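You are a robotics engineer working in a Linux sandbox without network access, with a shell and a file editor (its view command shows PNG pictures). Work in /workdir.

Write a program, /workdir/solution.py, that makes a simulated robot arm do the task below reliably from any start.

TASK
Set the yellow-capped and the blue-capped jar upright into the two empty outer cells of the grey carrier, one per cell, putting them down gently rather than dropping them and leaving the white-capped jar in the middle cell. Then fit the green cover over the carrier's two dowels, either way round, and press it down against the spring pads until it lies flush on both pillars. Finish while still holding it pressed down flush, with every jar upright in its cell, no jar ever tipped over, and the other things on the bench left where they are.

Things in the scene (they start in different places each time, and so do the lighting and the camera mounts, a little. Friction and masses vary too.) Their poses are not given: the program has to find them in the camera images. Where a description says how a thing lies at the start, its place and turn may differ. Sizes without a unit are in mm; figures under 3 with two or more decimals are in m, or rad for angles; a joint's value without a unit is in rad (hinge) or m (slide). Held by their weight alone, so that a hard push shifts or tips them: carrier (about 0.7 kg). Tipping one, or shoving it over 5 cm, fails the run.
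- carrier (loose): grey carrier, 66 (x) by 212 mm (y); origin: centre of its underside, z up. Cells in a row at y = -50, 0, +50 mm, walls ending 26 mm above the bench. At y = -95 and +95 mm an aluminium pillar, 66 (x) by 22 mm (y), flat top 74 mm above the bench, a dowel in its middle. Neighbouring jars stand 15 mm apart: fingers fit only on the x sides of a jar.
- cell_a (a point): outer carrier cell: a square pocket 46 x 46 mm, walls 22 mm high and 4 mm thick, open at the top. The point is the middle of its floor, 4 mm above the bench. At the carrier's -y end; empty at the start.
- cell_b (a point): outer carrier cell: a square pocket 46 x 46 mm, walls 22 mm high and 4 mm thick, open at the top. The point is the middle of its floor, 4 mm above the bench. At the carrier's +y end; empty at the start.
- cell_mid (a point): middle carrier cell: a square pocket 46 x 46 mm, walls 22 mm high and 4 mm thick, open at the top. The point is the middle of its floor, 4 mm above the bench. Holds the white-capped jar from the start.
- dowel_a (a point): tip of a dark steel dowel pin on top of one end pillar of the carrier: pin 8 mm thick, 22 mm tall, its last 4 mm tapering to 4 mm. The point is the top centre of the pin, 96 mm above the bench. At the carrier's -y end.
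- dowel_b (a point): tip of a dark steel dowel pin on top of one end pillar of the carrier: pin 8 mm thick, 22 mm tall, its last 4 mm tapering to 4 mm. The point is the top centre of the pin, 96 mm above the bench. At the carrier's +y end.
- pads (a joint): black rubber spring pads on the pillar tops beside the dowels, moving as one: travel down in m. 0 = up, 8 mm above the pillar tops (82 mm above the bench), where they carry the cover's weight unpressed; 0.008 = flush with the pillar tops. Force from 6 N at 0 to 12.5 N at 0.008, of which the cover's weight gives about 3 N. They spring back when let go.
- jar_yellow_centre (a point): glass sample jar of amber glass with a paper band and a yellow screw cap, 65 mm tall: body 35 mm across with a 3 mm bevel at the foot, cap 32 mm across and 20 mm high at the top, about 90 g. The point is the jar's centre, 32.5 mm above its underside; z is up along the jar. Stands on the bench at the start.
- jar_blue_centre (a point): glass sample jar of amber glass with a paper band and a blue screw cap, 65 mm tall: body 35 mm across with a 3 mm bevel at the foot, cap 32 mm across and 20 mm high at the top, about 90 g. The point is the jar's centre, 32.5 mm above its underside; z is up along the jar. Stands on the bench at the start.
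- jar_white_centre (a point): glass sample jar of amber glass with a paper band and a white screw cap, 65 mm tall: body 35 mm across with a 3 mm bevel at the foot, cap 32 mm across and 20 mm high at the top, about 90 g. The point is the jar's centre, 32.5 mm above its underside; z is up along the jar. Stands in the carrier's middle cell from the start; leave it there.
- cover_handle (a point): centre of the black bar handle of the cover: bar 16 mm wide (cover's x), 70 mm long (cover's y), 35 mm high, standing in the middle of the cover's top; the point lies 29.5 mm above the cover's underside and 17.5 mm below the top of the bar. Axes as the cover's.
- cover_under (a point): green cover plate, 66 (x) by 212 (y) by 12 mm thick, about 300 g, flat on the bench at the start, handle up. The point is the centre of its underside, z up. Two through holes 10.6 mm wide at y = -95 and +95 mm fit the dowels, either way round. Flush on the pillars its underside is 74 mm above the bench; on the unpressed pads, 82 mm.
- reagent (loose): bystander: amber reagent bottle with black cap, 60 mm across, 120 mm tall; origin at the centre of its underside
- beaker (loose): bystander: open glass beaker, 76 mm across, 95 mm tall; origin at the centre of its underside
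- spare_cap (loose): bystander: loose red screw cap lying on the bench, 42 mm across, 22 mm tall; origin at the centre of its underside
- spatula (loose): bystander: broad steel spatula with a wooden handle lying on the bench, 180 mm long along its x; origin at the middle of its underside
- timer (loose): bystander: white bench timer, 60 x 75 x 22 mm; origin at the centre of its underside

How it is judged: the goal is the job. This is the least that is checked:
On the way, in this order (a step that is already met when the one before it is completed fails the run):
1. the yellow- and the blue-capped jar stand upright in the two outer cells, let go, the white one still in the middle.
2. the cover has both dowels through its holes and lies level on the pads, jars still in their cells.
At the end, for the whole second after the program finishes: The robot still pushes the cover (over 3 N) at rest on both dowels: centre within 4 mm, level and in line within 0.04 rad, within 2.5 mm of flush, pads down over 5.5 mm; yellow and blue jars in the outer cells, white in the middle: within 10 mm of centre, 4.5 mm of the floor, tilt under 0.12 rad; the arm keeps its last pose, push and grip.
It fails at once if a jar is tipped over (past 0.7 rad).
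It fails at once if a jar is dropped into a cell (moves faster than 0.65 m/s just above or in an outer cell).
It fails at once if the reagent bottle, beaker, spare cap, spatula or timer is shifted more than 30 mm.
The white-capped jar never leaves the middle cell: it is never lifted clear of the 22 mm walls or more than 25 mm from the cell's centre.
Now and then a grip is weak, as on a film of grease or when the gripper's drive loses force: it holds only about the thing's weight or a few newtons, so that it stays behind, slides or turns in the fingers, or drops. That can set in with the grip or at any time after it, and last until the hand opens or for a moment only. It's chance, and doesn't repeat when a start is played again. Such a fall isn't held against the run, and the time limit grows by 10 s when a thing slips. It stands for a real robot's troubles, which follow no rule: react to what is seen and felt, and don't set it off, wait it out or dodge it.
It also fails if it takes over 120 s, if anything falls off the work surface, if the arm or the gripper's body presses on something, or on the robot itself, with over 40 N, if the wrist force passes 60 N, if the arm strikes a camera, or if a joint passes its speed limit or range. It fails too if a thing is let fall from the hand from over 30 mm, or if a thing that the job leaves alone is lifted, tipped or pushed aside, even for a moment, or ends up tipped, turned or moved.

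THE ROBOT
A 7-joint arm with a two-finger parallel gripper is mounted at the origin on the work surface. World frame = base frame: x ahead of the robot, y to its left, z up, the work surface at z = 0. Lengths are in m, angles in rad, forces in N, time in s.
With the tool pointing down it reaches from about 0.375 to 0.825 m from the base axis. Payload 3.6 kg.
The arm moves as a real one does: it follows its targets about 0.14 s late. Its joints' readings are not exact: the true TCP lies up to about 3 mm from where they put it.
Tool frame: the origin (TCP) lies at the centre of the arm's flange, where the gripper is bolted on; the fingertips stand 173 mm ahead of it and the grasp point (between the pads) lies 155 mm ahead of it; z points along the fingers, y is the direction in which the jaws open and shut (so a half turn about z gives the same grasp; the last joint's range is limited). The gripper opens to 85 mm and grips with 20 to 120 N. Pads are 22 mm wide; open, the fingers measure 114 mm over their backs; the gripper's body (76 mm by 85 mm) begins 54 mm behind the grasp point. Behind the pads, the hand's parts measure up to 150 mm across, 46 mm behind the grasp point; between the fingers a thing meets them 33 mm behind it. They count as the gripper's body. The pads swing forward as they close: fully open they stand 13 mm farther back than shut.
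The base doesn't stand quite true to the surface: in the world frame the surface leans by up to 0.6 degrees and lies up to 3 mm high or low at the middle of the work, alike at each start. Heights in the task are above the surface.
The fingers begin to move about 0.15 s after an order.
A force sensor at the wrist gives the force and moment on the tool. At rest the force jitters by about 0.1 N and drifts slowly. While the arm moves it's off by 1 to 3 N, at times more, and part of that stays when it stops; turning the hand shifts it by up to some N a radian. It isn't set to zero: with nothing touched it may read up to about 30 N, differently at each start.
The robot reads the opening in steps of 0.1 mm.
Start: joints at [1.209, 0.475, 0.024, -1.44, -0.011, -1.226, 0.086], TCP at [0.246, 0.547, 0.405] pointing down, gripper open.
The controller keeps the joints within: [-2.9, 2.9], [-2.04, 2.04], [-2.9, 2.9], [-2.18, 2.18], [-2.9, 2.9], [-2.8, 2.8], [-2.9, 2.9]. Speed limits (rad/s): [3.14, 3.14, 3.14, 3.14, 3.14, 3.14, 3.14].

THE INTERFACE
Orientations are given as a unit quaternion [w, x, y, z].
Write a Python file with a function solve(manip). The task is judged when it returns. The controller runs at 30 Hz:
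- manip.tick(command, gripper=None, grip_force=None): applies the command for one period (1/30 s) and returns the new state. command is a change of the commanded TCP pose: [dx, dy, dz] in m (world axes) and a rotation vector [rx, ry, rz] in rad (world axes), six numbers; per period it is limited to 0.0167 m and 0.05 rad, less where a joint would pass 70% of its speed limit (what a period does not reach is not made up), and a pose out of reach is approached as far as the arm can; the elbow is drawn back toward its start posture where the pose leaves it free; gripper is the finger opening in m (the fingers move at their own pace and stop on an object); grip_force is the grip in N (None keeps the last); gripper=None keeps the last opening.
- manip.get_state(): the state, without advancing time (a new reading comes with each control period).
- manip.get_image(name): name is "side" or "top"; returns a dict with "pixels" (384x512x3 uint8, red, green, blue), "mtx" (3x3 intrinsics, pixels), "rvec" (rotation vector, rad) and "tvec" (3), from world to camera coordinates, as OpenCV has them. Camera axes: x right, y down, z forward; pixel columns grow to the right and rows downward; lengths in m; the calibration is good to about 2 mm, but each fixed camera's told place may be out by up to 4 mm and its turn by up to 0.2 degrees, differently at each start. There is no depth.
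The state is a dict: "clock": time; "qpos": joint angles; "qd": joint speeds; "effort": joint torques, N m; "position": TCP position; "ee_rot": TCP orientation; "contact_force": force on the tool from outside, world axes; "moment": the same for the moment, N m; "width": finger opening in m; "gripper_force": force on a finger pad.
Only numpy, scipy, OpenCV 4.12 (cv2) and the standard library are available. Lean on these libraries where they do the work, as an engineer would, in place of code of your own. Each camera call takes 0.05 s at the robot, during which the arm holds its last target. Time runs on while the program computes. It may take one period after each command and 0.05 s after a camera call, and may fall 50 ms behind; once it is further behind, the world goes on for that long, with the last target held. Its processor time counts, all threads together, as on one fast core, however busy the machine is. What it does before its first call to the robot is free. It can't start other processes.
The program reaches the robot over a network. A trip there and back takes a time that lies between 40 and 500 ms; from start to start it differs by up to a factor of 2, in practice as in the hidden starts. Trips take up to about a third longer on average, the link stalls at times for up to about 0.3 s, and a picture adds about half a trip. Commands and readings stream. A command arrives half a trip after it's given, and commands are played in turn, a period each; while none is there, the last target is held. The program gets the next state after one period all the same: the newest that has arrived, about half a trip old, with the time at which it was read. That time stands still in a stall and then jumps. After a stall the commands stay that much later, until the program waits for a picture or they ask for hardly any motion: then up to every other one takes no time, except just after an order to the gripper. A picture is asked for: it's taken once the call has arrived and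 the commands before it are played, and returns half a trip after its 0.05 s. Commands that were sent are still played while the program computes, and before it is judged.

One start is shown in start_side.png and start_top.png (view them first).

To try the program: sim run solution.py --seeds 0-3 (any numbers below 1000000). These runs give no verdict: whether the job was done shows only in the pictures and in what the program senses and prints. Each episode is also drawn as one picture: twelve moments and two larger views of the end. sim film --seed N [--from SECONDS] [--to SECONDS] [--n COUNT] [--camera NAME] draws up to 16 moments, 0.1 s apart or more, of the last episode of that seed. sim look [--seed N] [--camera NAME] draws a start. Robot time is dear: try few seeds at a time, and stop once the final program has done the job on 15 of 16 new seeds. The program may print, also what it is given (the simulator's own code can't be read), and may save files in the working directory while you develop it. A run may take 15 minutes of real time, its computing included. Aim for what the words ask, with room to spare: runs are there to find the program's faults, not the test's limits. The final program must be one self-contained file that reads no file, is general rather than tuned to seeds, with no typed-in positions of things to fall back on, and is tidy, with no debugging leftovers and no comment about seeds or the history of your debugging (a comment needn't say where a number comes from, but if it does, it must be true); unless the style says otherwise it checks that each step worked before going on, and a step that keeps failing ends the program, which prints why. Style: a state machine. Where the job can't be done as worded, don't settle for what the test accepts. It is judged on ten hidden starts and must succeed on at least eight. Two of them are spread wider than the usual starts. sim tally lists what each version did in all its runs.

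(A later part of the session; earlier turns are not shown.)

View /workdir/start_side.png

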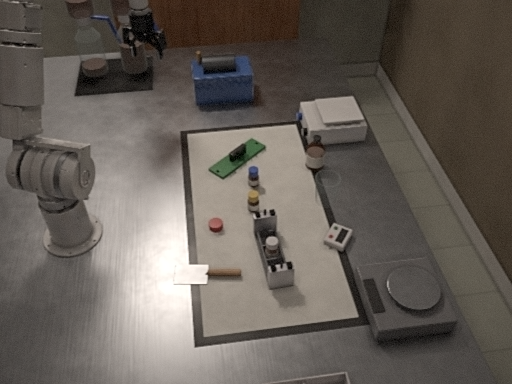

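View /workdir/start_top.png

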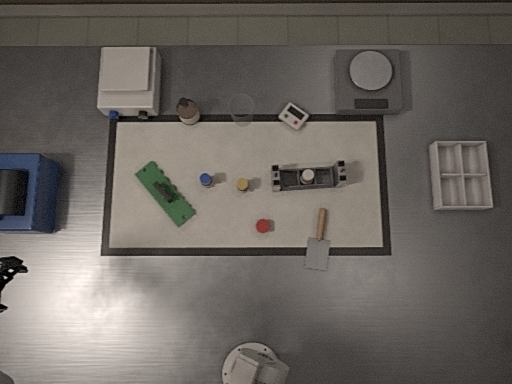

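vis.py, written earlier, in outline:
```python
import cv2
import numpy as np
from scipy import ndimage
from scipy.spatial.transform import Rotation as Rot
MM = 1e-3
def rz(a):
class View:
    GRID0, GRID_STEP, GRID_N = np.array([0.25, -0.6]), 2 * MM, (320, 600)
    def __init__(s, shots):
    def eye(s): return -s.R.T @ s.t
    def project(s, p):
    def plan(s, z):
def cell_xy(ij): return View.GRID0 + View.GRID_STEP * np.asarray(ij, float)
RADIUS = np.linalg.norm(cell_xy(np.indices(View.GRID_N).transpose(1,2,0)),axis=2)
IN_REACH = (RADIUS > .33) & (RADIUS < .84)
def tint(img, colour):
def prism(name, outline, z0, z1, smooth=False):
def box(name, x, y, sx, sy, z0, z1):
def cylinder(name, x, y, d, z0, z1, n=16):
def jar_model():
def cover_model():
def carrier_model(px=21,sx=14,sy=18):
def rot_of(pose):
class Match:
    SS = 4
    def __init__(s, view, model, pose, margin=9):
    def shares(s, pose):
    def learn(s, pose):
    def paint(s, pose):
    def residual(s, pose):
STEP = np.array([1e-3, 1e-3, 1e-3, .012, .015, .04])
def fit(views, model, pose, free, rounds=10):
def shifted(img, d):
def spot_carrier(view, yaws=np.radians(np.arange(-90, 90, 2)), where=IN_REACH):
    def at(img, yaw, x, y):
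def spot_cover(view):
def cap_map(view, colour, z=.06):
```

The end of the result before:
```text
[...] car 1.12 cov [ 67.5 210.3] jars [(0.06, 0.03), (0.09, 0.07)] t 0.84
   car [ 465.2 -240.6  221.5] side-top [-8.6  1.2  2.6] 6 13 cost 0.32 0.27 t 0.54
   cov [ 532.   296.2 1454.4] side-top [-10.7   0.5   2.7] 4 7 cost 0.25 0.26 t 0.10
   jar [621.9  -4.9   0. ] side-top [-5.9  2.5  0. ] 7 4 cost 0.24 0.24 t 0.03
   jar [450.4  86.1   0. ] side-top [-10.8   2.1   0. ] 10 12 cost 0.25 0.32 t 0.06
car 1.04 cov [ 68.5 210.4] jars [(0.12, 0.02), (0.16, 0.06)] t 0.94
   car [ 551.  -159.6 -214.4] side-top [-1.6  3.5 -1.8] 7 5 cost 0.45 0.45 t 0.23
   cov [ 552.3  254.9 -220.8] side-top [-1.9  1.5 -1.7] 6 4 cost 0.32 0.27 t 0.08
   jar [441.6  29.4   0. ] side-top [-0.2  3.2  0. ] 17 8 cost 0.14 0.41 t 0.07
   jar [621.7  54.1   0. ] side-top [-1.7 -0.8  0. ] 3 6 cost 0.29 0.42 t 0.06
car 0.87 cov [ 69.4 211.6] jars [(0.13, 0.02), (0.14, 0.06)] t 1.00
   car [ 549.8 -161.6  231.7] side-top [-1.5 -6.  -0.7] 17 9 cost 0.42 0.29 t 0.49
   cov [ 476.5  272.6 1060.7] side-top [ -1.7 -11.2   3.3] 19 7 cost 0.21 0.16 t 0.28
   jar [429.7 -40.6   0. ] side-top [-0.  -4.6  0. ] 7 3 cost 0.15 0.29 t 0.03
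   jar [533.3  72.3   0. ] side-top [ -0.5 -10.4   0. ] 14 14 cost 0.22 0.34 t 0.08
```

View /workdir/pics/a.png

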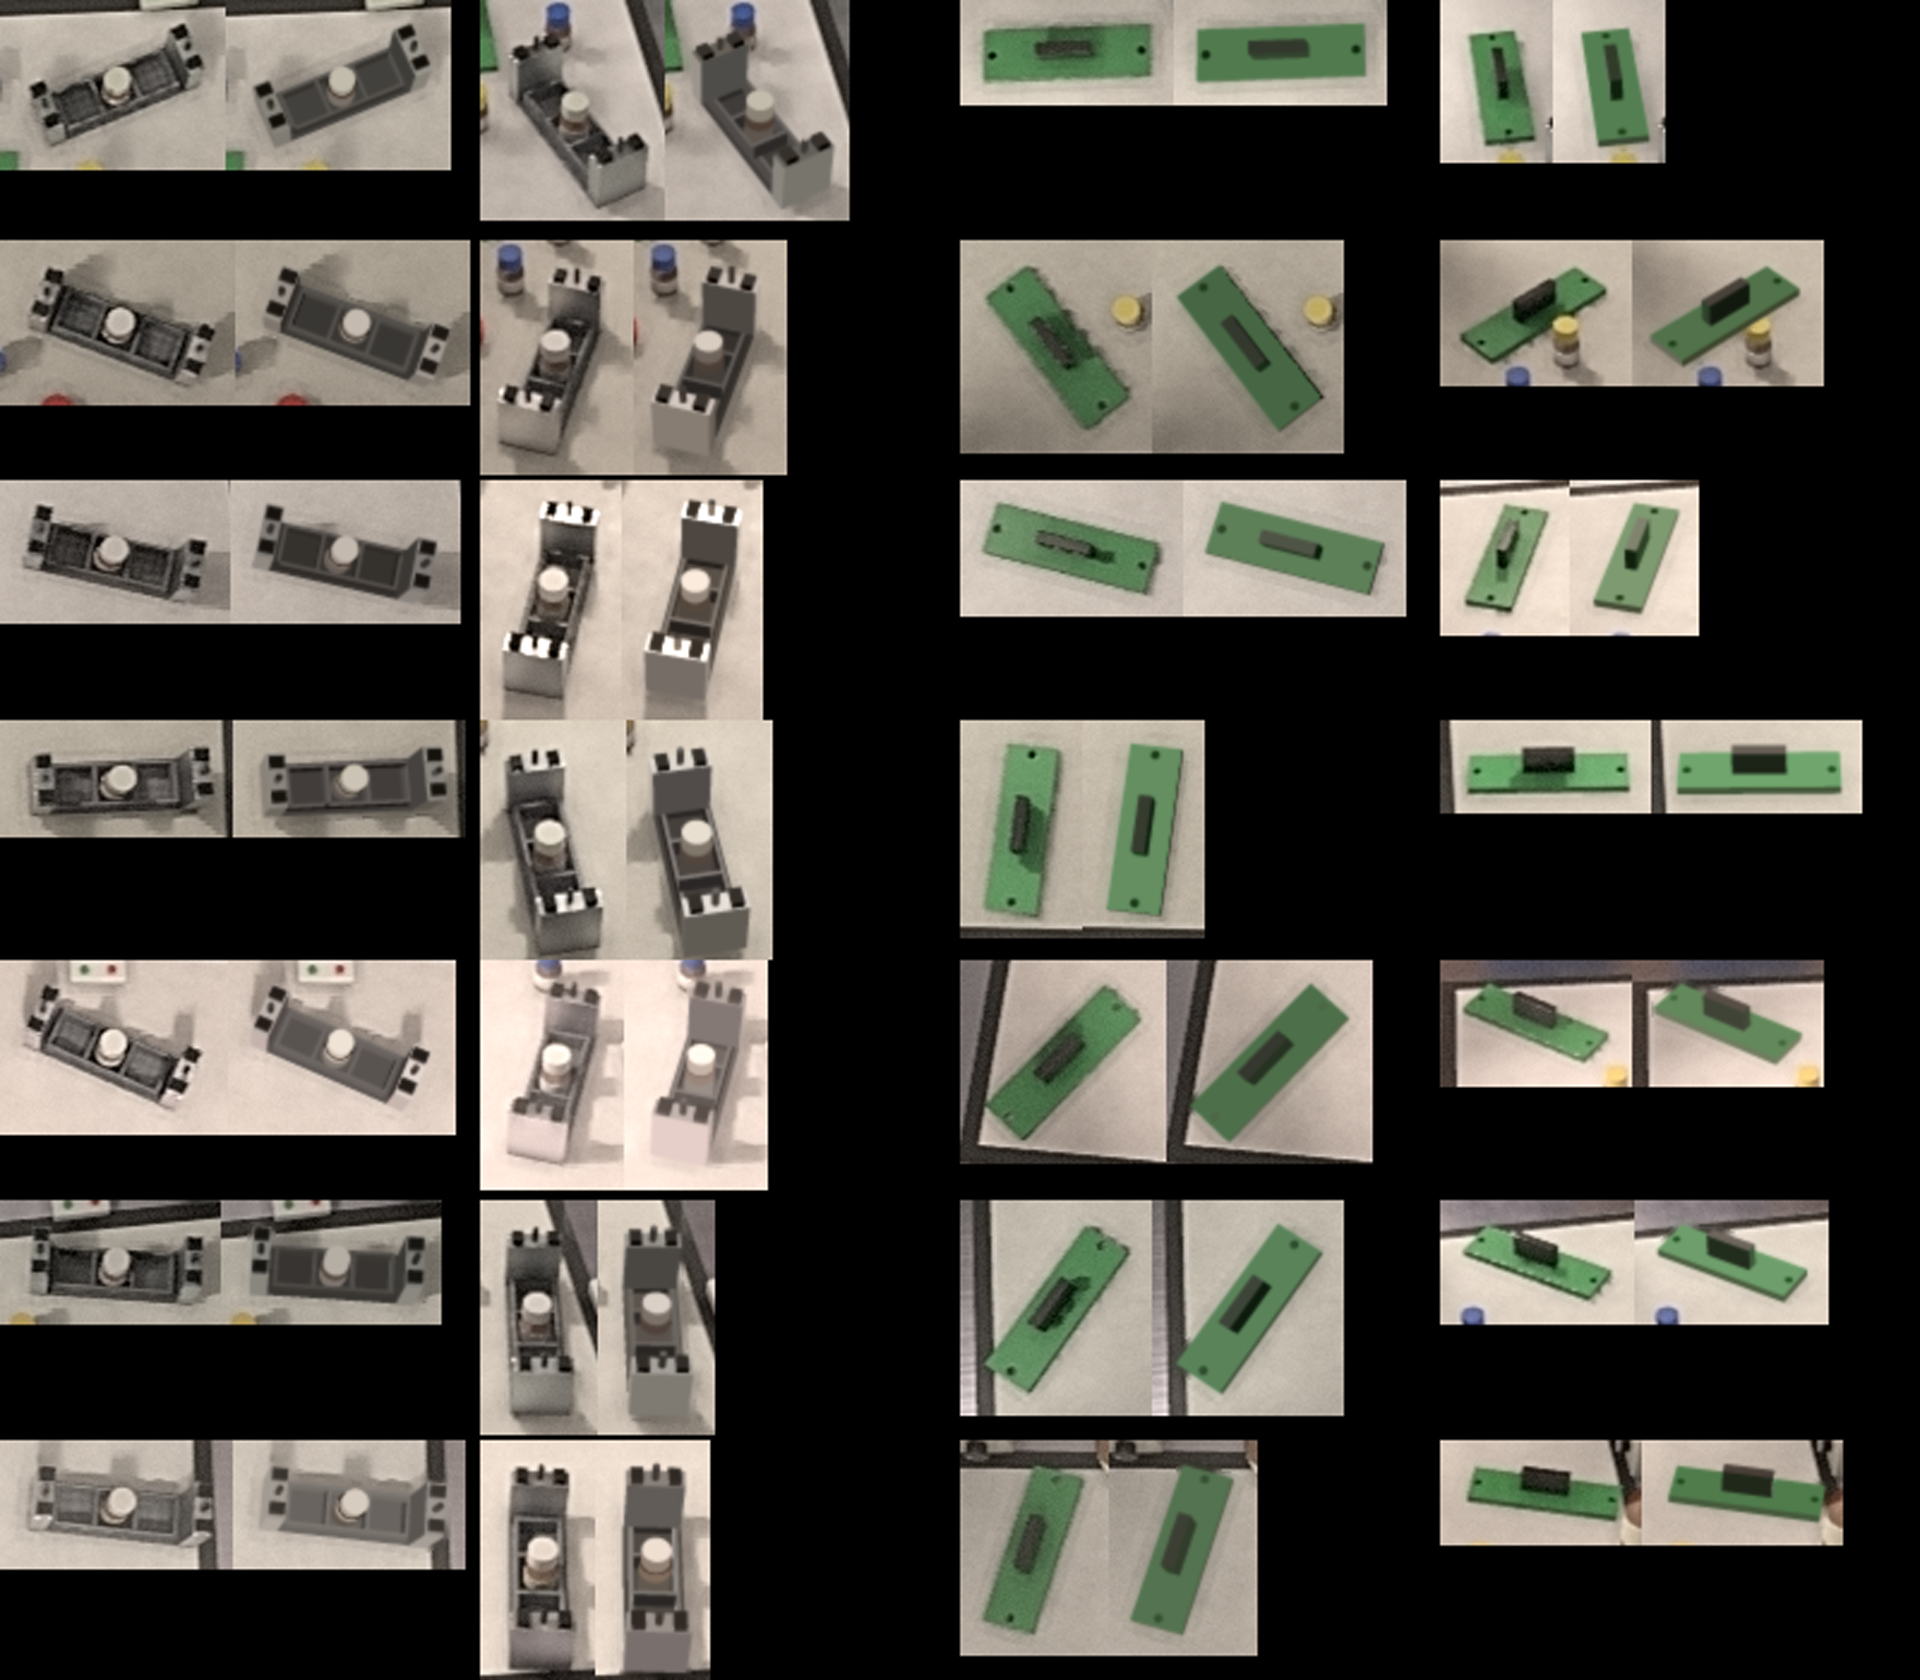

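```bash
cd /workdir; (cat vis.py; cat <<'E'
import pickle,time
np.set_printoptions(precision=2,suppress=True,linewidth=150)
class Arm:
    def __init__(a,m):
        a.m=m; a.s=m.get_state(); a.p=a.s['position'].copy(); a.R=Rot.from_quat(a.s['ee_rot'],scalar_first=True); a.log=[]; a.tag=''
    def step(a,p=None,R=None,**k):
        p=a.p if p is None else p; R=a.R if R is None else R
        a.s=a.m.tick([*(p-a.p),*(R*a.R.inv()).as_rotvec()],**k); a.p=np.array(p);a.R=R; a.log.append((a.tag,a.p,a.R.as_quat(),a.s))
    def wait(a,t,**k):
        for _ in range(int(t*30)): a.step(**k)
    def move(a,p,yaw=None,v=.25,**k):
        p=np.array(p); p0,R0=a.p,a.R
        R=R0 if yaw is None else Rot.from_matrix(rz(yaw)@np.diag([1,-1,-1]))
        r=(R*R0.inv()).as_rotvec(); d=np.linalg.norm(p-p0)
        n=int(30*max(1.5*d/v,1.5*np.linalg.norm(r)/1.1,np.sqrt(6*d/1.0)))+1
        for i in range(1,n+1):
            u=i/n;u=u*u*(3-2*u); a.step(p0+u*(p-p0),Rot.from_rotvec(u*r)*R0,**k)
    def touch(a,v,f,dmax):
        f0=np.mean([l[3]['contact_force'] for l in a.log[-6:]],0); z=a.p[2]
        while a.s['contact_force'][2]-f0[2]<f and z-a.p[2]<dmax: a.step(a.p-[0,0,v/30])
        a.wait(.8); print(a.tag,'touch',a.p*1e3,a.s['position']*1e3,a.s['contact_force']-f0)
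def solve(m):
    a=Arm(m); P={}
    def look(k,n=1):
        P[k]={c:[m.get_image(c) for _ in range(n)] for c in('top','side')}; P[k]['s']=m.get_state(); return [View(P[k][c]) for c in('top','side')]
    V=look('start',2)
    c=spot_carrier(V[0]); cv=spot_cover(V[0])
    car=np.mean([fit([v],carrier_model(),[c[1],c[2],0,c[3],0,0],[0,1,3],20)[0] for v in V],0)
    cov=np.mean([fit([v],cover_model(),[cv[0],cv[1],0,cv[2],0,0],[0,1,3],20)[0] for v in V],0)
    print(car,cov,m.get_state()['clock']); P['car']=car;P['cov']=cov
    a.tag='go'; a.move([*cov[:2],.30],cov[3]+np.pi/2,gripper=.042,grip_force=60); a.move([*cov[:2],.193]); a.wait(.8)
    print('err',(a.s['position']-a.p)*1e3)
    a.tag='plate'; a.touch(.005,3,.02)
    a.move(a.p+[0,0,.005]); a.tag='close'; a.wait(1.2,gripper=0); print(a.s['width'],a.s['gripper_force'],a.p)
    z0=a.p[2]; look('gripped')
    a.tag='lift'; a.move(a.p+[0,0,.13]); a.wait(.6); look('lifted')
    a.move([*car[:2],a.p[2]],car[3]+np.pi/2); a.move([*car[:2],z0+.106]); a.wait(.8); look('over',2)
    print('err',(a.s['position']-a.p)*1e3)
    a.tag='aside'; a.move(a.p+rz(car[3])@[.014,0,0]); a.wait(.8); look('aside')
    a.tag='dowel'; a.touch(.005,3,.02); look('touch')
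    a.tag='stiff'
    for i in range(2):
        a.move(a.p-[0,0,.0003]); a.wait(.7); print(a.s['position']*1e3,a.s['contact_force'],a.s['moment'])
    a.move(a.p+[0,0,.01]); a.wait(.6)
    P['log']=a.log; pickle.dump(P,open('data/exp_%d.pkl'%int(time.time()*1000),'wb'))
E
) > exp.py; sim run exp.py --seeds 0-1; sim run exp.py --seeds 7
```

```text
seed 0: ran (29.6 s, 0.47 s of it while the program computed)
  peaks (forces smoothed over 0.04 s; joint_speed as a share of its limit): {'wrist_N': 29.97, 'joint_speed': 0.51}
  printed:
    [ 0.49 -0.12  0.   -0.39  0.    0.  ] [ 0.49  0.21  0.   -0.92  0.    0.  ] 2.05
    err [1.31 0.65 1.36]
    plate touch [486.43 208.95 176.17] [487.75 209.73 179.7 ] [-6.85 -2.59 26.39]
    0.015255 72.92463071644306 [0.49 0.21 0.18]
    err [1.4  0.62 1.75]
    dowel touch [ 505.86 -129.28  276.83] [ 507.23 -128.6   280.24] [-2.62  1.16 17.23]
    [ 507.24 -128.58  280.17] [ 2.83 13.37 -3.57] [ 0.58  0.64 -0.13]
    [ 507.24 -128.56  280.11] [ 2.33 13.23 -1.26] [ 0.59  0.78 -0.11]
seed 1: ran (28.0 s, 0.69 s of it while the program computed)
  peaks (forces smoothed over 0.04 s; joint_speed as a share of its limit): {'wrist_N': 23.29, 'joint_speed': 0.22}
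  printed:
    [ 0.62 -0.07  0.    0.36  0.    0.  ] [ 0.52  0.17  0.   -0.01  0.    0.  ] 1.7917
    err [1.35 0.86 1.71]
    plate touch [518.34 167.87 177.  ] [519.64 168.54 180.09] [-3.45 -0.71 16.05]
    0.015255 67.89071970619261 [0.52 0.17 0.18]
    err [1.36 0.61 1.78]
    dowel touch [637.05 -61.19 276.17] [638.41 -60.5  279.43] [-0.96  1.26 11.88]
    [638.38 -60.51 279.42] [ 1.56 -8.49  3.98] [-0.09  0.39 -0.04]
    [638.42 -60.46 279.3 ] [ 1.19 -8.15  6.78] [-0.06  0.51 -0.04]
seed 0 drawn, picture: /workdir/pics/film_12_0.png
seed 1 drawn, picture: /workdir/pics/film_12_1.png
2 run
seed 7: ran (28.33 s, 0.28 s of it while the program computed)
  peaks (forces smoothed over 0.04 s; joint_speed as a share of its limit): {'wrist_N': 22.53, 'joint_speed': 0.18}
  printed:
    [ 0.55 -0.16  0.   -0.22  0.    0.  ] [ 0.55  0.26  0.   -0.22  0.    0.  ] 1.4917
    err [1.39 0.59 1.82]
    plate touch [551.35 255.61 175.83] [552.72 256.23 179.13] [-4.46 -1.46 14.65]
    0.015255 66.33625686271898 [0.55 0.26 0.18]
    err [1.37 0.58 1.42]
    dowel touch [ 563.85 -160.81  277.17] [ 565.33 -160.15  280.42] [-1.32  0.95 15.01]
    [ 565.38 -160.14  280.3 ] [ 1.23 -9.39 15.73] [0.07 0.58 0.03]
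    [ 565.42 -160.12  280.21] [ 0.46 -9.02 17.93] [0.11 0.75 0.04]
seed 7 drawn, picture: /workdir/pics/film_13_7.png
1 run
```

```bash
cd /workdir; cat > t3.py <<'E'
from vis import *
import pickle,glob
np.set_printoptions(precision=2,suppress=True,linewidth=150)
rows=[]
for n,f in enumerate(sorted(glob.glob('data/exp_*'))):
    P=pickle.load(open(f,'rb')); row=[]
    for k,c in(('gripped','cov'),('over','car')):
        for cam in('top','side'):
            v=View(P[k][cam]); u=v.project(P[c][:3]+[0,0,.1 if c=='car' else .02]).astype(int)
            row.append(v.img[u[1]-60:u[1]+60,u[0]-60:u[0]+60])
    rows.append(np.hstack(row))
    L=P['log']
    if n==0:
      for i,(t,p,q,s) in enumerate(L):
        if (t in('plate','close','dowel') and i%4==0) or i%12==0: print(t,'%.2f'%s['clock'],p*1e3,(s['position']-p)*1e3,(Rot.from_quat(s['ee_rot'],scalar_first=True)*Rot.from_quat(q).inv()).as_rotvec()*1e3,s['contact_force'],s['moment'],'%.1f %.1f'%(s['width']*1e3,s['gripper_force']))
cv2.imwrite('pics/a.png',cv2.resize(np.clip(np.vstack(rows)*1.3,0,255).astype(np.uint8),None,fx=4,fy=4,interpolation=cv2.INTER_CUBIC)[...,::-1])
E
python3 t3.py
```

View /workdir/pics/a.png

```text
go 2.08 [244.99 546.42 402.96] [-0.12  0.16  0.09] [ 0.06 -0.02  0.25] [  6.12  11.57 -19.63] [ 0.27 -0.35 -0.12] 85.5 0.0
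go 2.48 [263.2  520.96 395.2 ] [-18.24  25.51   8.19] [ 0.78 -0.17 37.75] [  5.86  11.59 -20.06] [ 0.27 -0.35 -0.13] 81.9 0.0
go 2.88 [304.73 462.92 377.49] [-39.7   57.46  18.88] [ 2.89 -5.49 84.66] [  6.19  11.31 -19.58] [ 0.29 -0.34 -0.13] 42.0 0.0
go 3.28 [358.6  387.63 354.52] [-50.67  73.8   24.06] [  1.81  -5.06 107.97] [  6.85  11.53 -19.92] [ 0.26 -0.34 -0.12] 42.0 0.0
go 3.68 [413.83 310.42 330.96] [-52.09  75.73  24.64] [  0.67  -4.75 110.51] [  7.12  11.4  -19.62] [ 0.24 -0.34 -0.12] 42.0 0.0
go 4.08 [459.47 246.63 311.5 ] [-43.62  61.79  23.82] [ 2.27 -6.32 90.65] [  7.83  10.24 -19.61] [ 0.21 -0.34 -0.12] 42.0 0.0
go 4.48 [484.54 211.59 300.81] [-22.39  30.12  14.92] [ 1.16 -6.14 41.36] [  7.77  11.45 -20.25] [ 0.2  -0.34 -0.11] 42.0 0.0
go 4.88 [486.43 208.95 274.14] [-1.01  1.88 28.58] [-0.79 -5.64  0.03] [  8.25  10.47 -19.72] [ 0.18 -0.34 -0.11] 42.0 0.0
go 5.28 [486.43 208.95 204.13] [ 2.2   1.27 69.77] [ 0.01 -8.54  0.35] [  8.57  10.44 -19.87] [ 0.19 -0.33 -0.11] 42.0 0.0
go 5.68 [486.43 208.95 193.  ] [ 2.01  1.12 13.35] [-1.09 -6.7   0.69] [  8.55  11.33 -19.56] [ 0.19 -0.33 -0.11] 42.0 0.0
go 6.08 [486.43 208.95 193.  ] [1.36 0.78 1.76] [ 0.8  -6.54 -1.57] [  8.14  11.19 -19.96] [ 0.19 -0.33 -0.11] 42.0 0.0
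plate 6.35 [486.43 208.95 192.5 ] [1.28 0.6  1.64] [-0.3  -5.72 -1.22] [  8.12  11.11 -19.64] [ 0.2  -0.33 -0.11] 42.0 0.0
plate 6.48 [486.43 208.95 191.83] [1.26 0.56 2.04] [-0.67 -5.31 -1.15] [  7.97  11.05 -19.82] [ 0.19 -0.33 -0.1 ] 42.0 0.0
plate 6.62 [486.43 208.95 191.17] [1.24 0.54 2.44] [-0.91 -5.04 -1.11] [  8.07  11.27 -19.76] [ 0.2  -0.33 -0.11] 42.0 0.0
plate 6.75 [486.43 208.95 190.5 ] [1.25 0.54 2.79] [-0.76 -5.33 -1.09] [  8.23  11.19 -19.54] [ 0.2  -0.33 -0.1 ] 42.0 0.0
plate 6.88 [486.43 208.95 189.83] [1.28 0.55 3.14] [-0.45 -5.85 -1.08] [  7.94  11.14 -19.77] [ 0.2  -0.32 -0.11] 42.0 0.0
plate 7.02 [486.43 208.95 189.17] [1.31 0.58 3.5 ] [-0.11 -6.42 -1.07] [  7.87  11.1  -19.83] [ 0.19 -0.33 -0.1 ] 42.0 0.0
plate 7.15 [486.43 208.95 188.5 ] [1.34 0.59 3.87] [ 0.26 -7.01 -1.07] [  7.85  11.12 -19.82] [ 0.2  -0.32 -0.11] 42.0 0.0
plate 7.28 [486.43 208.95 187.83] [1.38 0.61 4.25] [ 0.64 -7.65 -1.08] [  8.17  11.22 -19.74] [ 0.2  -0.33 -0.11] 42.0 0.0
plate 7.42 [486.43 208.95 187.17] [1.42 0.64 4.65] [ 1.04 -8.29 -1.06] [  7.78  11.09 -19.97] [ 0.19 -0.33 -0.11] 42.0 0.0
plate 7.55 [486.43 208.95 186.5 ] [1.45 0.66 4.82] [ 1.21 -8.61 -1.05] [  8.22  11.13 -19.65] [ 0.19 -0.33 -0.11] 42.0 0.0
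plate 7.68 [486.43 208.95 185.83] [1.38 0.62 4.3 ] [ 0.69 -7.73 -1.07] [  7.86  11.02 -19.72] [ 0.19 -0.33 -0.1 ] 42.0 0.0
plate 7.82 [486.43 208.95 185.17] [1.35 0.6  3.91] [ 0.31 -7.1  -1.07] [  8.24  11.39 -19.88] [ 0.19 -0.33 -0.11] 42.0 0.0
plate 7.95 [486.43 208.95 184.5 ] [1.33 0.59 3.72] [ 0.11 -6.79 -1.06] [  8.21  11.16 -19.77] [ 0.2  -0.33 -0.11] 42.0 0.0
plate 8.08 [486.43 208.95 183.83] [1.33 0.58 3.64] [ 0.03 -6.66 -1.07] [  8.36  11.14 -19.76] [ 0.2  -0.34 -0.11] 42.0 0.0
plate 8.22 [486.43 208.95 183.17] [1.32 0.58 3.61] [-0.   -6.62 -1.06] [  7.95  11.01 -19.54] [ 0.2  -0.34 -0.11] 42.0 0.0
plate 8.35 [486.43 208.95 182.5 ] [1.32 0.58 3.6 ] [-0.01 -6.6  -1.05] [  7.82  10.71 -19.26] [ 0.19 -0.33 -0.11] 42.0 0.0
plate 8.48 [486.43 208.95 181.83] [1.32 0.58 3.6 ] [-0.01 -6.6  -1.06] [  8.04  10.88 -19.5 ] [ 0.19 -0.33 -0.11] 42.0 0.0
plate 8.62 [486.43 208.95 181.17] [1.32 0.58 3.6 ] [-0.01 -6.6  -1.06] [  7.91  10.54 -19.7 ] [ 0.19 -0.33 -0.11] 42.0 0.0
plate 8.75 [486.43 208.95 180.5 ] [1.32 0.58 3.6 ] [-0.01 -6.6  -1.06] [  8.08  10.98 -19.8 ] [ 0.2  -0.33 -0.11] 42.0 0.0
plate 8.88 [486.43 208.95 179.83] [1.32 0.58 3.6 ] [-0.   -6.6  -1.07] [  7.94  10.97 -19.89] [ 0.19 -0.34 -0.11] 42.0 0.0
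plate 9.02 [486.43 208.95 179.17] [1.32 0.57 3.6 ] [-0.02 -6.59 -1.07] [  7.96  10.92 -19.55] [ 0.19 -0.32 -0.1 ] 42.0 0.0
plate 9.15 [486.43 208.95 178.5 ] [1.32 0.58 3.6 ] [-0.01 -6.6  -1.06] [  7.99  10.79 -19.69] [ 0.2  -0.33 -0.1 ] 42.0 0.0
plate 9.28 [486.43 208.95 177.83] [1.32 0.58 3.6 ] [-0.   -6.6  -1.07] [  7.99  10.87 -19.56] [ 0.2  -0.32 -0.1 ] 42.0 0.0
plate 9.42 [486.43 208.95 177.17] [1.32 0.58 3.6 ] [-0.01 -6.6  -1.08] [  8.03  10.89 -19.73] [ 0.19 -0.32 -0.1 ] 42.0 0.0
plate 9.55 [486.43 208.95 176.5 ] [1.32 0.58 3.6 ] [-0.01 -6.59 -1.06] [  8.07  10.89 -19.75] [ 0.19 -0.33 -0.1 ] 42.0 0.0
plate 9.68 [486.43 208.95 176.17] [1.37 0.59 3.72] [-0.1 -6.7 -2.9] [  6.03  10.63 -11.82] [ 0.05  0.02 -0.11] 42.0 4.0
plate 9.82 [486.43 208.95 176.17] [1.35 0.66 3.65] [-0.4  -6.88 -2.82] [ 4.38  9.86 -5.52] [-0.12  0.34 -0.12] 42.0 7.2
plate 9.95 [486.43 208.95 176.17] [1.32 0.71 3.59] [-0.65 -7.03 -2.76] [2.81 9.11 0.67] [-0.26  0.65 -0.11] 42.0 10.1
plate 10.08 [486.43 208.95 176.17] [1.31 0.72 3.57] [-0.75 -7.1  -2.73] [2.23 9.02 2.69] [-0.29  0.76 -0.12] 42.0 11.2
plate 10.22 [486.43 208.95 176.17] [1.31 0.75 3.55] [-0.87 -7.05 -2.69] [1.75 8.62 4.25] [-0.31  0.84 -0.11] 42.0 11.9
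plate 10.35 [486.43 208.95 176.17] [1.31 0.78 3.54] [-0.98 -7.03 -2.65] [1.54 8.46 5.6 ] [-0.33  0.9  -0.11] 42.0 12.6
plate 10.48 [486.43 208.95 177.46] [1.32 0.79 2.23] [-1.09 -7.   -2.63] [1.32 8.42 7.03] [-0.34  0.97 -0.12] 42.0 13.3
plate 10.62 [486.43 208.95 181.17] [ 1.32  0.81 -1.48] [-1.19 -6.97 -2.6 ] [0.82 8.31 8.45] [-0.37  1.02 -0.12] 42.0 14.0
close 10.75 [486.43 208.95 181.17] [ 1.33  0.83 -1.49] [-1.3  -6.94 -2.6 ] [0.22 8.28 9.46] [-0.39  1.1  -0.12] 42.0 14.5
close 10.88 [486.43 208.95 181.17] [ 1.39  0.9  -1.4 ] [-1.49 -7.14 -2.5 ] [ 5.52  9.63 -1.32] [-0.1   0.15 -0.12] 42.0 9.0
close 11.02 [486.43 208.95 181.17] [ 1.43  0.79 -1.29] [-0.99 -6.87 -2.71] [  8.23  10.95 -12.66] [ 0.16 -0.37 -0.1 ] 42.0 3.6
close 11.15 [486.43 208.95 181.17] [1.57 0.59 0.22] [-1.98 -7.3  -1.97] [ 7.3  12.01  5.04] [ 0.66  0.07 -0.1 ] 25.1 11.9
close 11.28 [486.43 208.95 181.17] [0.79 2.6  0.72] [-4.49 -8.17  7.23] [ 8.42  8.94 -4.07] [ 0.31 -0.27 -0.1 ] 15.3 71.7
close 11.42 [486.43 208.95 181.17] [0.87 2.35 0.69] [-3.01 -7.67  6.93] [ 7.48 10.81  1.84] [ 0.43 -0.19 -0.08] 15.3 72.8
close 11.55 [486.43 208.95 181.17] [0.88 2.37 0.69] [-3.14 -7.57  7.01] [ 7.64 11.42  2.35] [ 0.43 -0.2  -0.08] 15.3 72.8
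close 11.68 [486.43 208.95 181.17] [0.89 2.39 0.68] [-3.23 -7.54  7.04] [ 6.51 11.09  3.82] [ 0.43 -0.02 -0.09] 15.3 73.0
close 11.82 [486.43 208.95 181.17] [0.9  2.39 0.69] [-3.23 -7.52  7.02] [ 6.39 10.54  2.28] [ 0.37 -0.01 -0.09] 15.3 72.9
lift 12.94 [486.43 208.95 208.64] [  0.92   2.38 -26.79] [-3.11 -7.39  6.85] [ 5.07 10.08  2.48] [ 0.21  0.16 -0.06] 15.3 72.9
lift 13.34 [486.43 208.95 289.48] [ -0.22   0.35 -79.69] [-2.15  0.65 -0.47] [  8.55  11.06 -23.66] [ 0.22 -0.34 -0.11] 15.3 67.2
lift 13.74 [486.43 208.95 311.17] [  0.77  -0.41 -22.55] [-1.09 -1.73 -2.34] [  7.44  11.08 -22.5 ] [ 0.19 -0.34 -0.11] 15.3 67.2
lift 14.14 [486.43 208.95 311.17] [ 1.14 -0.08  0.57] [-1.08 -4.52 -2.14] [  8.02  11.13 -23.7 ] [ 0.19 -0.32 -0.1 ] 15.3 67.2
lift 15.40 [487.   179.49 311.17] [ 0.76 29.88  1.69] [  0.22  -6.44 -48.69] [  7.85  10.9  -23.44] [ 0.2  -0.32 -0.12] 15.3 67.2
lift 15.80 [488.55  99.69 311.17] [-0.18 80.2   2.69] [   1.35   -7.53 -120.24] [  7.83  11.88 -23.4 ] [ 0.23 -0.31 -0.11] 15.3 67.2
lift 16.20 [490.46   1.25 311.17] [ 0.23 98.92  2.85] [   2.2    -7.84 -151.68] [  7.18  10.92 -24.26] [ 0.23 -0.33 -0.12] 15.3 67.2
lift 16.60 [492.12 -83.87 311.17] [ 0.96 84.97  2.89] [   2.43   -7.87 -132.66] [  6.47  11.3  -23.23] [ 0.26 -0.36 -0.13] 15.3 67.2
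lift 17.00 [ 492.89 -123.71  311.17] [-0.96 37.92  4.18] [  2.73 -10.33 -68.62] [  6.08  11.24 -23.32] [ 0.23 -0.33 -0.11] 15.3 67.2
lift 17.40 [ 492.9  -123.98  287.64] [ 0.11  0.59 26.65] [ 2.56 -8.61 -6.53] [  5.71  11.35 -22.96] [ 0.23 -0.35 -0.12] 15.3 67.2
lift 17.80 [ 492.9  -123.98  287.17] [1.47 0.28 3.55] [ 3.57 -3.9  -0.83] [  5.72  12.24 -23.59] [ 0.29 -0.31 -0.12] 15.3 67.3
lift 18.20 [ 492.9  -123.98  287.17] [1.42 0.61 1.77] [ 3.45 -5.73 -0.79] [  5.97  11.98 -23.41] [ 0.28 -0.33 -0.12] 15.3 67.4
aside 20.32 [ 505.86 -129.28  287.17] [-11.68   5.89   1.44] [ 3.4  -5.19 -0.87] [  6.37  11.81 -22.66] [ 0.28 -0.37 -0.12] 15.3 67.4
aside 20.72 [ 505.86 -129.28  287.17] [1.   0.83 1.26] [ 3.65 -7.8  -2.13] [  5.89  11.84 -23.56] [ 0.28 -0.33 -0.12] 15.3 67.4
dowel 21.98 [ 505.86 -129.28  286.83] [1.37 0.57 1.95] [ 3.57 -5.72 -0.97] [  5.82  12.06 -23.26] [ 0.29 -0.33 -0.12] 15.3 67.4
dowel 22.12 [ 505.86 -129.28  286.17] [1.36 0.57 2.62] [ 3.57 -5.71 -0.95] [  5.97  11.91 -23.32] [ 0.28 -0.33 -0.13] 15.3 67.4
dowel 22.25 [ 505.86 -129.28  285.5 ] [1.29 0.4  3.31] [ 3.39 -5.69 -1.31] [  5.63  11.87 -23.5 ] [ 0.29 -0.33 -0.12] 15.3 67.4
dowel 22.38 [ 505.86 -129.28  284.83] [1.26 0.29 3.66] [ 3.37 -4.92 -1.43] [  5.86  12.1  -23.38] [ 0.29 -0.33 -0.13] 15.3 67.4
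dowel 22.52 [ 505.86 -129.28  284.17] [1.32 0.24 3.84] [ 3.31 -4.26 -1.39] [  5.73  12.41 -23.21] [ 0.28 -0.33 -0.13] 15.3 67.4
dowel 22.65 [ 505.86 -129.28  283.5 ] [1.7  0.33 4.04] [ 2.92 -5.59 -0.82] [  5.7   11.82 -23.26] [ 0.28 -0.34 -0.13] 15.3 67.4
dowel 22.78 [ 505.86 -129.28  282.83] [2.04 0.34 4.26] [ 2.54 -6.8  -0.57] [  5.98  11.85 -23.67] [ 0.28 -0.34 -0.12] 15.3 67.4
dowel 22.92 [ 505.86 -129.28  282.17] [2.31 0.31 4.42] [ 2.2  -7.75 -0.27] [  6.1   12.03 -23.04] [ 0.29 -0.35 -0.12] 15.3 67.4
dowel 23.05 [ 505.86 -129.28  281.5 ] [1.83 0.4  4.06] [ 2.54 -6.51 -0.44] [  5.5   11.7  -22.92] [ 0.28 -0.33 -0.12] 15.3 67.4
dowel 23.18 [ 505.86 -129.28  280.83] [1.52 0.51 3.82] [ 3.02 -5.65 -0.75] [  5.47  11.87 -23.44] [ 0.28 -0.33 -0.12] 15.3 67.4
dowel 23.32 [ 505.86 -129.28  280.17] [1.42 0.54 3.72] [ 3.17 -5.65 -0.86] [  5.84  12.04 -23.31] [ 0.28 -0.33 -0.13] 15.3 67.4
dowel 23.45 [ 505.86 -129.28  279.5 ] [1.37 0.56 3.66] [ 3.26 -5.65 -0.94] [  5.67  11.91 -23.29] [ 0.28 -0.33 -0.13] 15.3 67.4
dowel 23.58 [ 505.86 -129.28  278.83] [1.34 0.57 3.63] [ 3.3  -5.64 -1.04] [  6.18  12.01 -23.47] [ 0.28 -0.33 -0.12] 15.3 67.4
dowel 23.72 [ 505.86 -129.28  278.17] [1.33 0.58 3.62] [ 3.33 -5.66 -1.02] [  5.62  11.96 -23.13] [ 0.27 -0.33 -0.12] 15.3 67.4
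dowel 23.85 [ 505.86 -129.28  277.5 ] [1.32 0.57 3.61] [ 3.34 -5.66 -1.05] [  5.94  11.96 -23.36] [ 0.28 -0.34 -0.12] 15.3 67.4
dowel 23.98 [ 505.86 -129.28  276.83] [1.35 0.61 3.83] [ 3.27 -5.35 -0.75] [  6.06  11.99 -20.24] [ 0.14 -0.27 -0.13] 15.3 68.1
dowel 24.12 [ 505.86 -129.28  276.83] [1.41 0.59 3.67] [ 3.15 -5.25 -0.61] [  5.46  13.11 -14.48] [ 0.35 -0.02 -0.12] 15.3 69.5
dowel 24.25 [ 505.86 -129.28  276.83] [1.39 0.64 3.49] [ 2.82 -5.57 -0.6 ] [ 4.33 13.19 -8.62] [ 0.46  0.3  -0.12] 15.3 70.8
dowel 24.38 [ 505.86 -129.28  276.83] [1.4  0.68 3.4 ] [ 2.62 -5.73 -0.59] [ 3.34 13.05 -6.18] [ 0.52  0.49 -0.13] 15.3 71.4
dowel 24.52 [ 505.86 -129.28  276.83] [1.38 0.67 3.4 ] [ 2.65 -5.86 -0.66] [ 3.22 13.15 -5.69] [ 0.49  0.52 -0.12] 15.3 71.5
dowel 24.65 [ 505.86 -129.28  276.83] [1.38 0.67 3.4 ] [ 2.66 -5.91 -0.67] [ 3.13 13.14 -5.75] [ 0.5   0.52 -0.11] 15.3 71.5
dowel 24.78 [ 505.86 -129.28  276.83] [1.37 0.67 3.4 ] [ 2.65 -5.93 -0.65] [ 3.14 13.13 -6.05] [ 0.5   0.52 -0.12] 15.3 71.5
stiff 26.04 [ 505.86 -129.28  276.53] [1.37 0.67 3.67] [ 2.63 -5.98 -0.66] [ 2.98 13.18 -3.83] [ 0.55  0.61 -0.11] 15.3 71.9
stiff 26.44 [ 505.86 -129.28  276.38] [1.37 0.7  3.78] [ 2.43 -5.97 -0.65] [ 2.96 13.43 -3.38] [ 0.58  0.64 -0.12] 15.3 72.0
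stiff 26.84 [ 505.86 -129.28  276.23] [1.38 0.72 3.89] [ 2.37 -6.   -0.7 ] [ 2.32 13.17 -1.46] [ 0.57  0.75 -0.11] 15.3 72.4
stiff 27.24 [ 505.86 -129.28  277.8 ] [1.38 0.72 2.31] [ 2.35 -6.07 -0.7 ] [ 2.21 13.43 -1.14] [ 0.58  0.78 -0.11] 15.3 72.5
stiff 27.64 [ 505.86 -129.28  286.23] [ 1.32  0.74 -5.99] [ 2.44 -5.54 -0.66] [ 6.65 11.81 -8.99] [ 0.23 -0.25 -0.12] 15.3 70.8
stiff 28.04 [ 505.86 -129.28  286.23] [0.82 0.57 0.04] [ 4.03 -2.81 -1.66] [  5.96  11.89 -23.  ] [ 0.29 -0.34 -0.12] 15.3 67.5
```

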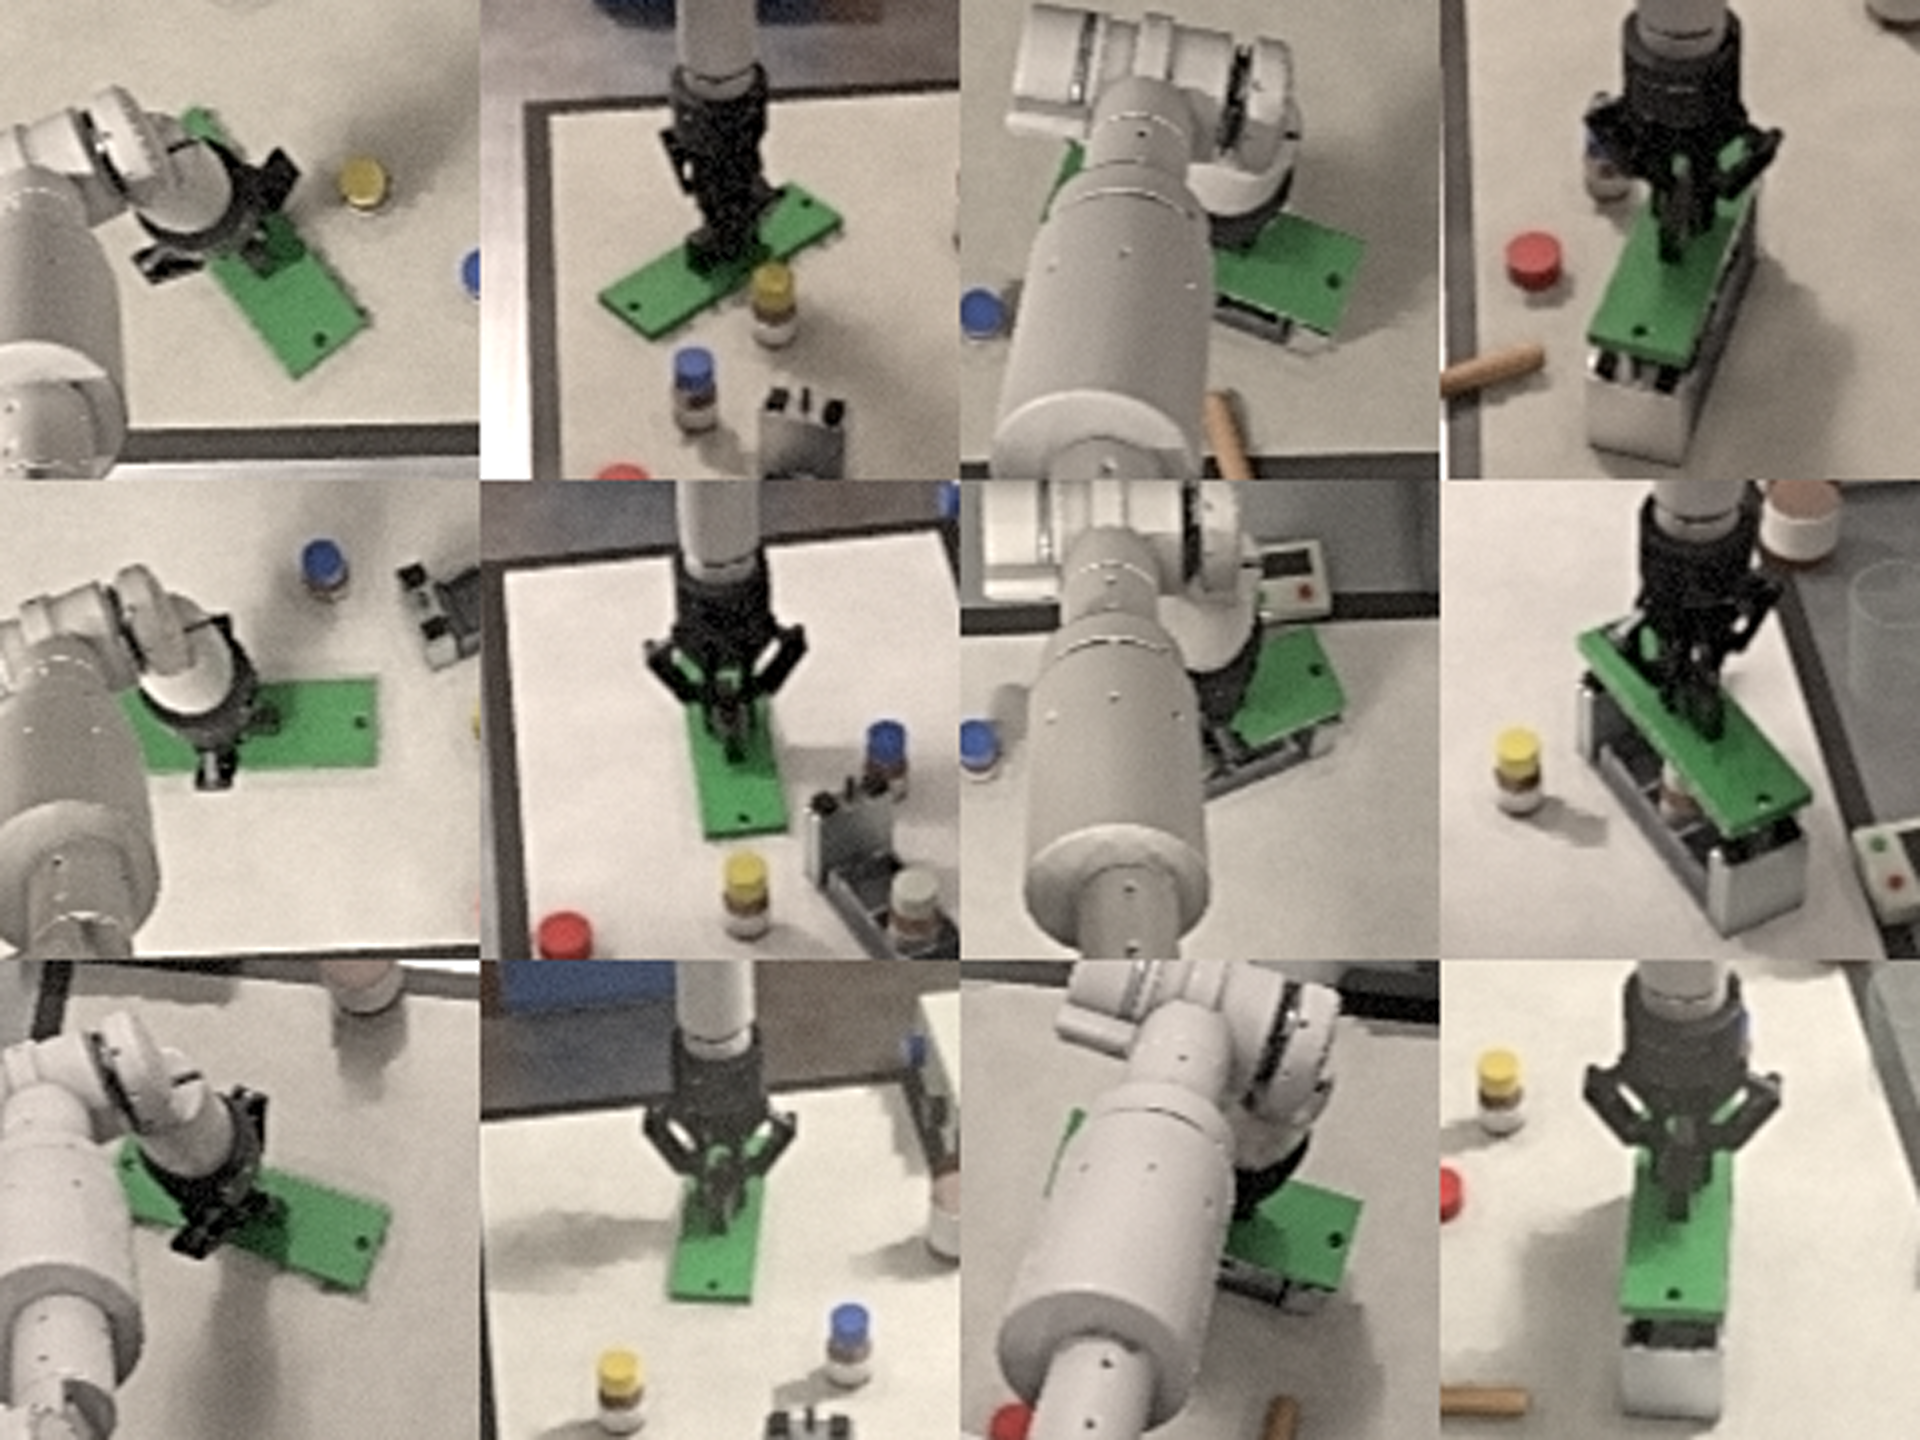

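```bash
cd /workdir; cat > t4.py <<'E'
from vis import *
import pickle,glob
np.set_printoptions(precision=1,suppress=True,linewidth=150)
T=[]
for f in sorted(glob.glob('data/start_*')):
    d=pickle.load(open(f,'rb')); V=[View(d['top']),View(d['side'])]
    for col in('yellow','blue'):
        B=[]
        for v in V:
            t=tint(cv2.GaussianBlur(v.img,(0,0),.8),col)
            n,lab,st,ce=cv2.connectedComponentsWithStats((t>.13).astype(np.uint8))
            B.append([(int(st[k,4]),round(float(t[lab==k].max()),2),tuple(int(a) for a in ce[k])) for k in range(1,n) if st[k,4]>25])
        print(col,B[0],'|',B[1][:8])
    j=spot_jar(V,'yellow')[0]; p=fit([V[1]],jar_model(),[*j,0,0,0,0],[0,1],20)[0]
    u=V[1].project(p[:3]+[0,0,.03]); T.append(cv2.resize(cv2.getRectSubPix(V[1].img,(24,36),tuple(u)),None,fx=8,fy=8,interpolation=cv2.INTER_CUBIC))
    m=Match(V[1],jar_model(),p); m.learn(p); T[-1]=np.vstack([T[-1],cv2.resize(cv2.getRectSubPix(m.paint(p),(24,36),tuple(u-m.lo)),None,fx=8,fy=8,interpolation=cv2.INTER_CUBIC)])
cv2.imwrite('pics/a.png',np.clip(np.hstack(T)*1.3,0,255).astype(np.uint8)[...,::-1])
E
python3 t4.py
```

View /workdir/pics/a.png

```text
yellow [(101, 0.27, (262, 198))] | [(106, 0.28, (252, 207))]
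blue [(73, 0.29, (114, 130)), (77, 0.31, (219, 158)), (3092, 0.26, (34, 207))] | [(37, 0.19, (116, 24)), (2180, 0.31, (228, 81)), (33, 0.26, (303, 113)), (78, 0.32, (287, 173))]
yellow [(101, 0.24, (209, 193))] | [(119, 0.37, (247, 168))]
blue [(74, 0.3, (109, 123)), (3136, 0.27, (30, 201)), (87, 0.31, (239, 216))] | [(41, 0.22, (115, 10)), (2248, 0.29, (231, 79)), (27, 0.28, (304, 113)), (72, 0.27, (228, 190))]
yellow [(40, 0.18, (231, 161))] | []
blue [(62, 0.28, (106, 135)), (1334, 0.2, (44, 225)), (82, 0.31, (237, 218))] | [(37, 0.18, (110, 8)), (1780, 0.21, (225, 74))]
yellow [(30, 0.15, (275, 211))] | [(35, 0.15, (234, 210))]
blue [(38, 0.27, (126, 112)), (66, 0.28, (241, 141)), (2972, 0.24, (38, 188))] | [(82, 0.22, (117, 13)), (2233, 0.31, (233, 79)), (52, 0.22, (300, 180))]
yellow [(40, 0.17, (209, 176))] | []
blue [(61, 0.27, (129, 113)), (3124, 0.23, (42, 180)), (77, 0.29, (238, 164)), (29, 0.17, (1, 178))] | [(68, 0.19, (132, 13)), (2057, 0.24, (242, 80)), (54, 0.14, (231, 109)), (62, 0.26, (287, 180))]
yellow [(56, 0.18, (258, 163))] | [(47, 0.16, (285, 206))]
blue [(78, 0.32, (107, 134)), (3284, 0.26, (32, 219)), (88, 0.31, (193, 232))] | [(56, 0.2, (108, 22)), (2262, 0.28, (228, 85)), (30, 0.28, (303, 116)), (67, 0.27, (217, 167))]
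yellow [(52, 0.18, (222, 193))] | [(60, 0.2, (257, 181))]
blue [(59, 0.26, (113, 122)), (2784, 0.22, (30, 198)), (64, 0.24, (255, 185))] | [(100, 0.23, (128, 14)), (1958, 0.22, (240, 82)), (85, 0.33, (268, 202))]
yellow [] | []
blue [(57, 0.26, (113, 130)), (1922, 0.24, (26, 206)), (697, 0.18, (53, 210)), (75, 0.29, (224, 221))] | [(1494, 0.24, (233, 75))]
yellow [(67, 0.2, (245, 217))] | [(82, 0.23, (233, 191))]
blue [(73, 0.31, (131, 109)), (3287, 0.26, (38, 173)), (73, 0.26, (244, 156))] | [(107, 0.24, (114, 18)), (29, 0.22, (162, 22)), (1978, 0.27, (232, 79)), (58, 0.27, (291, 179))]
yellow [(112, 0.25, (265, 223))] | [(81, 0.22, (224, 215))]
blue [(71, 0.28, (103, 135)), (2987, 0.22, (30, 220)), (73, 0.29, (223, 192))] | [(1991, 0.23, (233, 85)), (51, 0.23, (255, 186))]
```

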